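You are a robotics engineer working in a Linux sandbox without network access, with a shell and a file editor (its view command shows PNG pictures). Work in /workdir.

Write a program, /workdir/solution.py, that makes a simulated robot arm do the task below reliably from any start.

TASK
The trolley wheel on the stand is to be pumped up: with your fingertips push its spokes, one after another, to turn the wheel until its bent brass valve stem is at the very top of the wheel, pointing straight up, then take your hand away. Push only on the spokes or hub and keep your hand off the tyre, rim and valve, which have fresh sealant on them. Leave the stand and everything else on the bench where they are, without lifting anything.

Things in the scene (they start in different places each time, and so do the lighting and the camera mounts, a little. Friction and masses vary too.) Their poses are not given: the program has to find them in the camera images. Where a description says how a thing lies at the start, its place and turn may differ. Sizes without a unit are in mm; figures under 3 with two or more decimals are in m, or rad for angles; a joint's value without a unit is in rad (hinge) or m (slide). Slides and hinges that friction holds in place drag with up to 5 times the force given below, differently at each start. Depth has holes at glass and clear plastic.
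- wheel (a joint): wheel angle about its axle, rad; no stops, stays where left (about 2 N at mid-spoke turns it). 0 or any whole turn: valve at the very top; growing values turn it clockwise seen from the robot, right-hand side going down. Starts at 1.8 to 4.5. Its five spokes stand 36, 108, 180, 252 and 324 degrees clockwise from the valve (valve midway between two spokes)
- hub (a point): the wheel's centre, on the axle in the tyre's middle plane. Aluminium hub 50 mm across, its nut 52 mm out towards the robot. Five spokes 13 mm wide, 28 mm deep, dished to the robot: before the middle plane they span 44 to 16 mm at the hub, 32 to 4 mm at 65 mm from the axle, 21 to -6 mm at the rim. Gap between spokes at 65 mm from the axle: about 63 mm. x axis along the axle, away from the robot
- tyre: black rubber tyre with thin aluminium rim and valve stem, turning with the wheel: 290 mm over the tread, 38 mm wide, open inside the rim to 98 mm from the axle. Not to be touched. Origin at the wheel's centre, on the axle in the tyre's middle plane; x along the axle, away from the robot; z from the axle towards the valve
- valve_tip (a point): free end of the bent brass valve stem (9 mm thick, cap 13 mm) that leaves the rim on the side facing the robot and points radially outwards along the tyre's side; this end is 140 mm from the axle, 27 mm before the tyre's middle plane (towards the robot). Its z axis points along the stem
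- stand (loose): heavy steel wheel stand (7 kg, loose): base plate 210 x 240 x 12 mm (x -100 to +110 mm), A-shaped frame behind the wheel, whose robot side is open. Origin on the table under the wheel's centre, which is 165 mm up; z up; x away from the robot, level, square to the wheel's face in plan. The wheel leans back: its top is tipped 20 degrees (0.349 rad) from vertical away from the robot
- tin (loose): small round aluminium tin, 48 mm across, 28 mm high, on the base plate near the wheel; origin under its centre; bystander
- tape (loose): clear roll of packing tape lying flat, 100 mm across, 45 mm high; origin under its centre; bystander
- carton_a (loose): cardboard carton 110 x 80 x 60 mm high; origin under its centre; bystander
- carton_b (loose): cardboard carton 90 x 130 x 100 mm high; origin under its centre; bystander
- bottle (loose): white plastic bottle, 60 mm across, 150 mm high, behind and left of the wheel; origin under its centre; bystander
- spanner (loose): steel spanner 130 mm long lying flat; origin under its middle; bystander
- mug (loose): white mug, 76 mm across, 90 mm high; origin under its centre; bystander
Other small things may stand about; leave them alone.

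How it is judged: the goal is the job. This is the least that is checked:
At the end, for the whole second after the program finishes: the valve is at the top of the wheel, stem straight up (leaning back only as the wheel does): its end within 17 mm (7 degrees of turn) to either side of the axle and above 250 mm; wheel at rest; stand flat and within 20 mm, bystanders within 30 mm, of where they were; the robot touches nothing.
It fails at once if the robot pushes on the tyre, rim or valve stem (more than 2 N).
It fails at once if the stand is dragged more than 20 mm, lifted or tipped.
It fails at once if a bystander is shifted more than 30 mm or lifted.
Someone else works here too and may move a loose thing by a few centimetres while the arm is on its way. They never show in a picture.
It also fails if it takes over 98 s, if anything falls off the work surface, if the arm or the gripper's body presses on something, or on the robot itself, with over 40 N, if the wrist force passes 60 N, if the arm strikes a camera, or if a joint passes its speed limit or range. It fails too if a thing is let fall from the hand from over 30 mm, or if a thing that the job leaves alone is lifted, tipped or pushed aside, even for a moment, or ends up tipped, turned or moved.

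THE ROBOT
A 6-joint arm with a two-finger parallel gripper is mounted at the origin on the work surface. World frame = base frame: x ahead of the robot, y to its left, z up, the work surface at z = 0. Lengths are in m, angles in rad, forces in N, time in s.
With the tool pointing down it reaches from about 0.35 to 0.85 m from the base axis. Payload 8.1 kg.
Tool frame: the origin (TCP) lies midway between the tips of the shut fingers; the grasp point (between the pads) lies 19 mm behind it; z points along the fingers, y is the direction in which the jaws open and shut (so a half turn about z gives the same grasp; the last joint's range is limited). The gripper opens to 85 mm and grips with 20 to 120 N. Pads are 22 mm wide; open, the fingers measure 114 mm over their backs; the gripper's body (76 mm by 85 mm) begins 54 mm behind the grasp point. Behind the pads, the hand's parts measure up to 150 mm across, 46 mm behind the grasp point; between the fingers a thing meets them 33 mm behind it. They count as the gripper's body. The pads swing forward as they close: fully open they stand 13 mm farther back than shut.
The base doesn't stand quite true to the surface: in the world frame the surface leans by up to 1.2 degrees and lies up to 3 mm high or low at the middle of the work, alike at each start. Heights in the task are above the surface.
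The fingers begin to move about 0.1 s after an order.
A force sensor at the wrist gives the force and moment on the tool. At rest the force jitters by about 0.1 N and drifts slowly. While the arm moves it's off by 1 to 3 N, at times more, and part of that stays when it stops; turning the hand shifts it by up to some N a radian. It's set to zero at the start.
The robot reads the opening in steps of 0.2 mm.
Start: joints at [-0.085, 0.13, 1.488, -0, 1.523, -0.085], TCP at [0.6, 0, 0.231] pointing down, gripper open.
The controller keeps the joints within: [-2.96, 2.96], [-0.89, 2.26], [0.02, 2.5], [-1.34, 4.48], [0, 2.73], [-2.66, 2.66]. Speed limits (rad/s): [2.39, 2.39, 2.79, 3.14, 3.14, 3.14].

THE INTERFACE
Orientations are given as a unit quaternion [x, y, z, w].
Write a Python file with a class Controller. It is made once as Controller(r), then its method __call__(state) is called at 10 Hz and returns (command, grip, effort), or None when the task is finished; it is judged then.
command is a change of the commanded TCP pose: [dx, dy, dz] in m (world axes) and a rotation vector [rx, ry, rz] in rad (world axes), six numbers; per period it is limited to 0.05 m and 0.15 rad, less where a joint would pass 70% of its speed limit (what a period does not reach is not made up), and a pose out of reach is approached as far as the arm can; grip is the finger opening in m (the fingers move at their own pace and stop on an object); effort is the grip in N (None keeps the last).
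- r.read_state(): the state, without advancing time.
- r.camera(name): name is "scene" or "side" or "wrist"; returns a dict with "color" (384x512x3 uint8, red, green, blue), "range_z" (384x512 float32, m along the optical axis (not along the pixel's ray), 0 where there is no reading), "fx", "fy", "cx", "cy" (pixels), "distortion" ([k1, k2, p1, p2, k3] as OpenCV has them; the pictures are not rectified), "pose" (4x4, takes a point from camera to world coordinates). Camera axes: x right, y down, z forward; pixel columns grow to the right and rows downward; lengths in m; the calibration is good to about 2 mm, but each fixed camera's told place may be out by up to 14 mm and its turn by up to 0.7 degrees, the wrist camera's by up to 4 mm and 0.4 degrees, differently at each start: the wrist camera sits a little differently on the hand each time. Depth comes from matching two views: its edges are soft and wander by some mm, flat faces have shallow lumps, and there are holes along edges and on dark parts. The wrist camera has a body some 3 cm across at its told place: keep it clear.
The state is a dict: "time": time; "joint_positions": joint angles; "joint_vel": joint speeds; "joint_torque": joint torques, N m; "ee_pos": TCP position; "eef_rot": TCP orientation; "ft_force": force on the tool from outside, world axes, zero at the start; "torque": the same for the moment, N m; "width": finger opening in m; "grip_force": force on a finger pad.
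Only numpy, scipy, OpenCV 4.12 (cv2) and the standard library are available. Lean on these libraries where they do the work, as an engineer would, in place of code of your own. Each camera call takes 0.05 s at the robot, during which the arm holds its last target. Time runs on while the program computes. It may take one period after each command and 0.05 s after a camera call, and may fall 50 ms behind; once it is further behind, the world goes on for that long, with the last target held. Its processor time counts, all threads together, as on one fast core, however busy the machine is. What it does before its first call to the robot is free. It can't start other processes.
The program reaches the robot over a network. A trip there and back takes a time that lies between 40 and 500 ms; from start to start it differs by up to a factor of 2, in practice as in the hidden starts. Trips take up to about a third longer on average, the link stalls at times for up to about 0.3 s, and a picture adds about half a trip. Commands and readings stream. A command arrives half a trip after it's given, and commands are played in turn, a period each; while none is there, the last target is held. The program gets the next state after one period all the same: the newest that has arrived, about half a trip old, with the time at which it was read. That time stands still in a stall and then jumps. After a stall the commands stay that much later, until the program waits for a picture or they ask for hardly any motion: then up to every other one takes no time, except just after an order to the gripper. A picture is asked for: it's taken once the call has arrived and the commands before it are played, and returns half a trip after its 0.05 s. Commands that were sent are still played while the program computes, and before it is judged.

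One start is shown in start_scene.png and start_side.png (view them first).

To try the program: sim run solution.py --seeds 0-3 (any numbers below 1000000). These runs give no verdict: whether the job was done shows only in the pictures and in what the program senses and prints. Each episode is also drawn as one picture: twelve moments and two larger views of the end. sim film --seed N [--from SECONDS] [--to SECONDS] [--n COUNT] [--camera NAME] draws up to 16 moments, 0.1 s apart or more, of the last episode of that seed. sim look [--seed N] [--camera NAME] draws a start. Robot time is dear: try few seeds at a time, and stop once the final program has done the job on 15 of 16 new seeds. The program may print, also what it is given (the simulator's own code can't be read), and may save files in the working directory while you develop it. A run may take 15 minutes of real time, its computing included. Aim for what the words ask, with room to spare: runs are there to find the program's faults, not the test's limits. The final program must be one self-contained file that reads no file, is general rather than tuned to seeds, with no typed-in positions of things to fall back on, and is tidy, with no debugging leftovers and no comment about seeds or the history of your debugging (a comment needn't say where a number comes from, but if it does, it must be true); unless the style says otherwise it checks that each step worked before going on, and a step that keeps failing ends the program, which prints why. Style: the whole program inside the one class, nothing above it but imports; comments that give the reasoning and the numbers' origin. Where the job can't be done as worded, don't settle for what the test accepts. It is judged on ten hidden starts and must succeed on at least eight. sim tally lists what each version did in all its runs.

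View /workdir/start_scene.png

View /workdir/start_side.png

```bash
cd /workdir; ls -la; sim --help; sim run --help; sim look --help; sim film --help; nproc; python3 -c "import matplotlib; print(1)"
```

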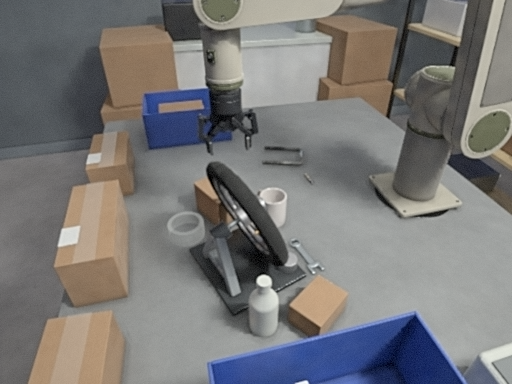

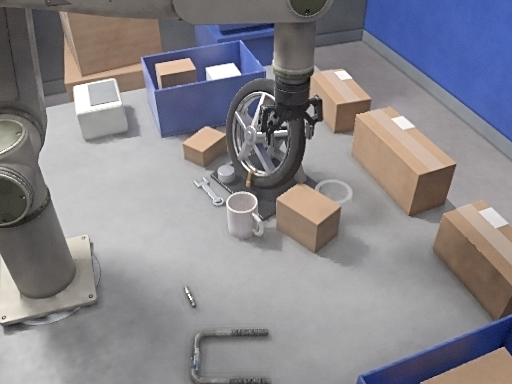

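```text
total 548
drwxr-xr-x  3 agent agent   4096 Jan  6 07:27 .
drwxr-xr-x 23 root  root    4096 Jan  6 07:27 ..
drwxr-xr-x  2 agent agent   4096 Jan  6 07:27 pics
-rw-r--r--  1 agent agent 280179 Jan  1  1970 start_scene.png
-rw-r--r--  1 agent agent 262630 Jan  1  1970 start_side.png
usage: sim [-h] {run,look,film,tally} ...

positional arguments:
  {run,look,film,tally}

options:
  -h, --help            show this help message and exit
usage: sim run [-h] [--seeds SEEDS] [--film] program

positional arguments:
  program

options:
  -h, --help     show this help message and exit
  --seeds SEEDS
  --film
usage: sim look [-h] [--seed SEED] [--camera CAMERA]

options:
  -h, --help       show this help message and exit
  --seed SEED
  --camera CAMERA
usage: sim film [-h] [--seed SEED] [--from START] [--to STOP] [--n N]
                [--camera CAMERA]

options:
  -h, --help       show this help message and exit
  --seed SEED
  --from START
  --to STOP
  --n N
  --camera CAMERA
4
Traceback (most recent call last):
  File "<string>", line 1, in <module>
    import matplotlib; print(1)
    ^^^^^^^^^^^^^^^^^
ModuleNotFoundError: No module named 'matplotlib'
```

```bash
cd /workdir; ls pics; sim look --seed 1; sim look --seed 2 --camera wrist; sim look --seed 3 --camera side; ls pics; sim tally
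```

```text
picture: /workdir/pics/look_1.png
picture: /workdir/pics/look_2.png
picture: /workdir/pics/look_3.png
look_1.png
look_2.png
look_3.png
no runs yet
```

View /workdir/pics/look_1.png

View /workdir/pics/look_2.png

View /workdir/pics/look_3.png

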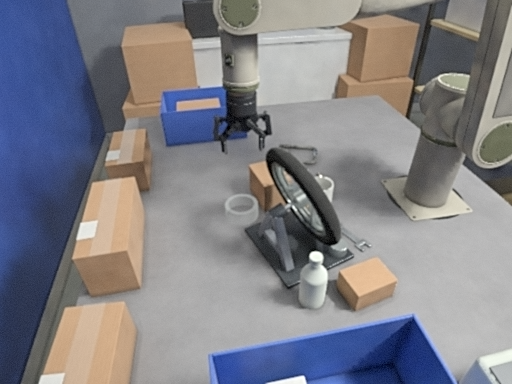

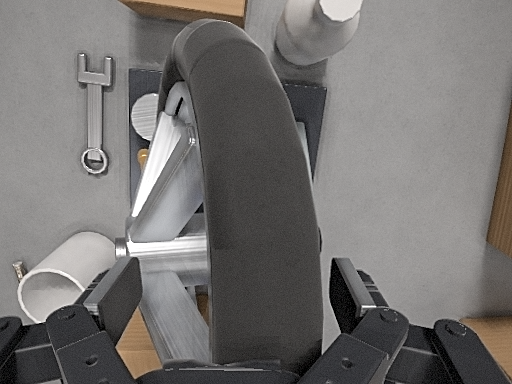

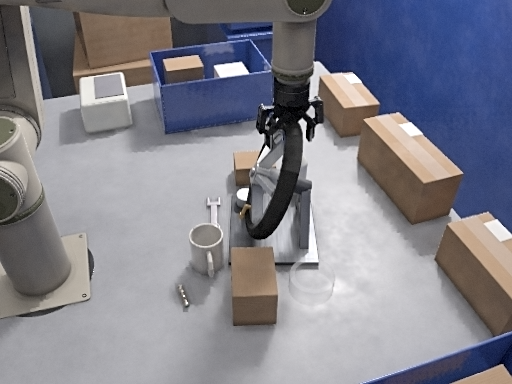

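```bash
cd /workdir; mkdir -p data dev; cat > dev/cap.py <<'E'
import numpy as np, pickle, time, os
class Controller:
    def __init__(s,r):
        s.r=r
    def __call__(s,st):
        d={'st':st}
        for n in ('scene','side','wrist'):
            d[n]=s.r.camera(n); print(n,s.r.read_state()['time'])
        np.set_printoptions(precision=4,suppress=True)
        print(st)
        for n in ('scene','side','wrist'):
            print(n,{k:v for k,v in d[n].items() if k not in('color','range_z')})
        pickle.dump(d,open('/workdir/data/cap_%d.pkl'%(time.time()*1000),'wb'))
        return None
E
time sim run dev/cap.py --seeds 0-5 | cut -c1-400 | head -120; ls data pics
```

```text
seed 0: ran (2.23 s)
  peaks (forces smoothed over 0.04 s; joint_speed as a share of its limit): {'wrist_N': 0.05, 'joint_speed': 0.0}
  printed:
    scene 0.2167
    side 0.5417
    wrist 0.8333
    {'time': 0.0, 'joint_positions': array([-0.0854,  0.1311,  1.4893,  0.    ,  1.523 , -0.0855]), 'joint_vel': array([ 0.0012, -0.0007, -0.0023, -0.0013, -0.0021, -0.0001]), 'joint_torque': array([ -0.4063, -56.3312, -50.2907,  -0.0382,  -0.1016,   0.0025]), 'ee_pos': array([0.5994, 0.0001, 0.2302]), 'eef_rot': array([ 0.7071,  0.7071, -0.0006, -0.0007]), 'ft_force': array([0., 0., 0.]), 'torque
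    scene {'fx': 347.31309244062606, 'fy': 347.31309244062606, 'cx': 260.0390651491895, 'cy': 188.9493898099718, 'distortion': array([-0.0529,  0.    ,  0.    ,  0.    ,  0.    ]), 'pose': array([[-0.9737,  0.1156, -0.1964,  0.7204],
           [ 0.2263,  0.5924, -0.7732,  0.755 ],
           [ 0.027 , -0.7973, -0.603 ,  0.7073],
           [ 0.    ,  0.    ,  0.    ,  1.    ]])}
    side {'fx': 489.2191318941017, 'fy': 489.2191318941017, 'cx': 256.512977353546, 'cy': 189.97077261533062, 'distortion': array([-0.1291,  0.    ,  0.    ,  0.    ,  0.    ]), 'pose': array([[ 0.9375, -0.2494,  0.2428,  0.2562],
           [-0.3464, -0.5995,  0.7216, -0.8411],
           [-0.0344, -0.7606, -0.6483,  0.8647],
           [ 0.    ,  0.    ,  0.    ,  1.    ]])}
    wrist {'fx': 328.47243973515504, 'fy': 328.47243973515504, 'cx': 253.21633132873723, 'cy': 193.13136573544293, 'distortion': array([-0.0478,  0.    ,  0.    ,  0.    ,  0.    ]), 'pose': array([[ 1.    ,  0.0003, -0.0005,  0.609 ],
           [ 0.0002, -0.9549, -0.2969,  0.0755],
           [-0.0006,  0.2969, -0.9549,  0.3747],
           [ 0.    ,  0.    ,  0.    ,  1.    ]])}
seed 1: ran (2.46 s)
  peaks (forces smoothed over 0.04 s; joint_speed as a share of its limit): {'wrist_N': 0.05, 'joint_speed': 0.0}
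  printed:
    scene 0.2667
    side 0.6583
    wrist 1.0333
    {'time': 0.0, 'joint_positions': array([-0.0854,  0.1312,  1.4893, -0.    ,  1.523 , -0.0854]), 'joint_vel': array([-0.0004,  0.0004, -0.002 , -0.0004,  0.0024,  0.002 ]), 'joint_torque': array([ -0.4049, -56.3395, -50.2876,  -0.0372,  -0.0946,   0.0059]), 'ee_pos': array([0.5994, 0.0001, 0.2302]), 'eef_rot': array([ 0.7071,  0.7071, -0.0006, -0.0007]), 'ft_force': array([0., 0., 0.]), 'torque
    scene {'fx': 347.31309244062606, 'fy': 347.31309244062606, 'cx': 260.0390651491895, 'cy': 188.9493898099718, 'distortion': array([-0.0529,  0.    ,  0.    ,  0.    ,  0.    ]), 'pose': array([[-0.9825,  0.1147, -0.1466,  0.7079],
           [ 0.1861,  0.5917, -0.7844,  0.7781],
           [-0.0032, -0.798 , -0.6027,  0.7004],
           [ 0.    ,  0.    ,  0.    ,  1.    ]])}
    side {'fx': 489.2191318941017, 'fy': 489.2191318941017, 'cx': 256.512977353546, 'cy': 189.97077261533062, 'distortion': array([-0.1291,  0.    ,  0.    ,  0.    ,  0.    ]), 'pose': array([[ 0.9503, -0.2178,  0.2224,  0.2729],
           [-0.3103, -0.606 ,  0.7324, -0.8445],
           [-0.0247, -0.765 , -0.6435,  0.8612],
           [ 0.    ,  0.    ,  0.    ,  1.    ]])}
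    wrist {'fx': 328.47243973515504, 'fy': 328.47243973515504, 'cx': 253.21633132873723, 'cy': 193.13136573544293, 'distortion': array([-0.0478,  0.    ,  0.    ,  0.    ,  0.    ]), 'pose': array([[ 1.    ,  0.0003, -0.0005,  0.609 ],
           [ 0.0002, -0.9549, -0.2969,  0.0755],
           [-0.0006,  0.2969, -0.9549,  0.3747],
           [ 0.    ,  0.    ,  0.    ,  1.    ]])}
seed 2: ran (2.26 s)
  peaks (forces smoothed over 0.04 s; joint_speed as a share of its limit): {'wrist_N': 0.05, 'joint_speed': 0.0}
  printed:
    scene 0.275
    side 0.575
    wrist 0.875
    {'time': 0.0, 'joint_positions': array([-0.0853,  0.1312,  1.4893,  0.    ,  1.523 , -0.0854]), 'joint_vel': array([-0.0007, -0.0011,  0.0015,  0.0005,  0.0013, -0.0018]), 'joint_torque': array([ -0.4063, -56.3451, -50.291 ,  -0.0383,  -0.101 ,  -0.0046]), 'ee_pos': array([0.5994, 0.0001, 0.2302]), 'eef_rot': array([ 0.7071,  0.7071, -0.0006, -0.0007]), 'ft_force': array([0., 0., 0.]), 'torque
    scene {'fx': 347.31309244062606, 'fy': 347.31309244062606, 'cx': 260.0390651491895, 'cy': 188.9493898099718, 'distortion': array([-0.0529,  0.    ,  0.    ,  0.    ,  0.    ]), 'pose': array([[-0.9856,  0.0724, -0.1529,  0.6902],
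           [ 0.1661,  0.5854, -0.7935,  0.7877],
           [ 0.0321, -0.8075, -0.589 ,  0.6946],
           [ 0.    ,  0.    ,  0.    ,  1.    ]])}
    side {'fx': 489.2191318941017, 'fy': 489.2191318941017, 'cx': 256.512977353546, 'cy': 189.97077261533062, 'distortion': array([-0.1291,  0.    ,  0.    ,  0.    ,  0.    ]), 'pose': array([[ 0.9486, -0.1941,  0.25  ,  0.2603],
           [-0.3165, -0.5999,  0.7348, -0.8287],
           [ 0.0074, -0.7761, -0.6305,  0.8711],
           [ 0.    ,  0.    ,  0.    ,  1.    ]])}
    wrist {'fx': 328.47243973515504, 'fy': 328.47243973515504, 'cx': 253.21633132873723, 'cy': 193.13136573544293, 'distortion': array([-0.0478,  0.    ,  0.    ,  0.    ,  0.    ]), 'pose': array([[ 1.    ,  0.0003, -0.0005,  0.609 ],
           [ 0.0002, -0.9549, -0.2969,  0.0755],
           [-0.0006,  0.2969, -0.9549,  0.3747],
           [ 0.    ,  0.    ,  0.    ,  1.    ]])}
seed 3: ran (2.06 s)
  peaks (forces smoothed over 0.04 s; joint_speed as a share of its limit): {'wrist_N': 3.59, 'joint_speed': 0.0}
  printed:
    scene 0.1917
    side 0.4167
    wrist 0.6833
    {'time': 0.0, 'joint_positions': array([-0.0853,  0.1307,  1.4888,  0.0001,  1.5235, -0.0854]), 'joint_vel': array([-0.0012,  0.0015,  0.0002,  0.0014, -0.0009, -0.0013]), 'joint_torque': array([ -0.5856, -54.9847, -49.4138,  -0.0886,  -0.54  ,  -0.022 ]), 'ee_pos': array([0.5995, 0.0001, 0.2308]), 'eef_rot': array([ 0.7071,  0.7071, -0.0004, -0.0006]), 'ft_force': array([0., 0., 0.]), 'torque
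    scene {'fx': 347.31309244062606, 'fy': 347.31309244062606, 'cx': 260.0390651491895, 'cy': 188.9493898099718, 'distortion': array([-0.0529,  0.    ,  0.    ,  0.    ,  0.    ]), 'pose': array([[-0.983 ,  0.0944, -0.1576,  0.7098],
           [ 0.1834,  0.5555, -0.811 ,  0.7893],
           [ 0.011 , -0.8261, -0.5634,  0.6956],
           [ 0.    ,  0.    ,  0.    ,  1.    ]])}
    side {'fx': 489.2191318941017, 'fy': 489.2191318941017, 'cx': 256.512977353546, 'cy': 189.97077261533062, 'distortion': array([-0.1291,  0.    ,  0.    ,  0.    ,  0.    ]), 'pose': array([[ 0.9543, -0.1953,  0.2263,  0.2734],
           [-0.2989, -0.6209,  0.7246, -0.8229],
           [-0.001 , -0.7591, -0.6509,  0.8611],
           [ 0.    ,  0.    ,  0.    ,  1.    ]])}
    wrist {'fx': 328.47243973515504, 'fy': 328.47243973515504, 'cx': 253.21633132873723, 'cy': 193.13136573544293, 'distortion': array([-0.0478,  0.    ,  0.    ,  0.    ,  0.    ]), 'pose': array([[ 1.    ,  0.0005, -0.0012,  0.6088],
           [ 0.0002, -0.9549, -0.2968,  0.0756],
           [-0.0013,  0.2968, -0.9549,  0.3744],
           [ 0.    ,  0.    ,  0.    ,  1.    ]])}
seed 4: ran (2.41 s)
  peaks (forces smoothed over 0.04 s; joint_speed as a share of its limit): {'wrist_N': 0.05, 'joint_speed': 0.0}
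  printed:
    scene 0.2583
    side 0.5917
    wrist 0.9583
    {'time': 0.0, 'joint_positions': array([-0.0854,  0.1312,  1.4893,  0.    ,  1.523 , -0.0854]), 'joint_vel': array([-0.0002,  0.0006, -0.0006, -0.0014, -0.0012,  0.0005]), 'joint_torque': array([ -0.4074, -56.3501, -50.2925,  -0.0358,  -0.1067,  -0.0035]), 'ee_pos': array([0.5994, 0.0001, 0.2302]), 'eef_rot': array([ 0.7071,  0.7071, -0.0006, -0.0007]), 'ft_force': array([0., 0., 0.]), 'torque
    scene {'fx': 347.31309244062606, 'fy': 347.31309244062606, 'cx': 260.0390651491895, 'cy': 188.9493898099718, 'distortion': array([-0.0529,  0.    ,  0.    ,  0.    ,  0.    ]), 'pose': array([[-0.9707,  0.1003, -0.2183,  0.7324],
           [ 0.2369,  0.5506, -0.8005,  0.7776],
           [ 0.0399, -0.8287, -0.5582,  0.6963],
           [ 0.    ,  0.    ,  0.    ,  1.    ]])}
    side {'fx': 489.2191318941017, 'fy': 489.2191318941017, 'cx': 256.512977353546, 'cy': 189.97077261533062, 'distortion': array([-0.1291,  0.    ,  0.    ,  0.    ,  0.    ]), 'pose': array([[ 0.9283, -0.2667,  0.2592,  0.249 ],
           [-0.3701, -0.5938,  0.7144, -0.8358],
           [-0.0366, -0.7591, -0.6499,  0.86  ],
           [ 0.    ,  0.    ,  0.    ,  1.    ]])}
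    wrist {'fx': 328.47243973515504, 'fy': 328.47243973515504, 'cx': 253.21633132873723, 'cy': 193.13136573544293, 'distortion': array([-0.0478,  0.    ,  0.    ,  0.    ,  0.    ]), 'pose': array([[ 1.    ,  0.0003, -0.0005,  0.609 ],
           [ 0.0002, -0.9549, -0.2969,  0.0755],
           [-0.0006,  0.2969, -0.9549,  0.3747],
           [ 0.    ,  0.    ,  0.    ,  1.    ]])}
seed 5: ran (2.49 s)
  peaks (forces smoothed over 0.04 s; joint_speed as a share of its limit): {'wrist_N': 0.05, 'joint_speed': 0.0}
  printed:
    scene 0.4083
    side 0.7833
    wrist 1.0917
    {'time': 0.0, 'joint_positions': array([-0.0854,  0.1311,  1.4893, -0.    ,  1.523 , -0.0854]), 'joint_vel': array([ 0.0007,  0.0025, -0.0011, -0.0025,  0.0006, -0.0001]), 'joint_torque': array([ -0.4068, -56.3617, -50.2988,  -0.0329,  -0.1084,   0.0029]), 'ee_pos': array([0.5994, 0.0001, 0.2302]), 'eef_rot': array([ 0.7071,  0.7071, -0.0006, -0.0007]), 'ft_force': array([0., 0., 0.]), 'torque
    scene {'fx': 347.31309244062606, 'fy': 347.31309244062606, 'cx': 260.0390651491895, 'cy': 188.9493898099718, 'distortion': array([-0.0529,  0.    ,  0.    ,  0.    ,  0.    ]), 'pose': array([[-0.9803,  0.0952, -0.1731,  0.7363],
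           [ 0.1966,  0.5564, -0.8073,  0.7813],
           [ 0.0195, -0.8254, -0.5642,  0.7005],
           [ 0.    ,  0.    ,  0.    ,  1.    ]])}
    side {'fx': 489.2191318941017, 'fy': 489.2191318941017, 'cx': 256.512977353546, 'cy': 189.97077261533062, 'distortion': array([-0.1291,  0.    ,  0.    ,  0.    ,  0.    ]), 'pose': array([[ 0.9499, -0.2191,  0.2229,  0.2588],
           [-0.3113, -0.6003,  0.7367, -0.8459],
           [-0.0277, -0.7692, -0.6384,  0.8842],
           [ 0.    ,  0.    ,  0.    ,  1.    ]])}
    wrist {'fx': 328.47243973515504, 'fy': 328.47243973515504, 'cx': 253.21633132873723, 'cy': 193.13136573544293, 'distortion': array([-0.0478,  0.    ,  0.    ,  0.    ,  0.    ]), 'pose': array([[ 1.    ,  0.0003, -0.0005,  0.609 ],
           [ 0.0002, -0.9549, -0.2969,  0.0755],
           [-0.0006,  0.2969, -0.9549,  0.3747],
           [ 0.    ,  0.    ,  0.    ,  1.    ]])}
6 run
data:
cap_1799220754059.pkl
cap_1799220754221.pkl
cap_1799220754781.pkl
cap_1799220760725.pkl
cap_1799220769287.pkl
cap_1799220769597.pkl

pics:
look_1.png
look_2.png
look_3.png

real	0m28.312s
user	0m0.060s
sys	0m0.024s
```

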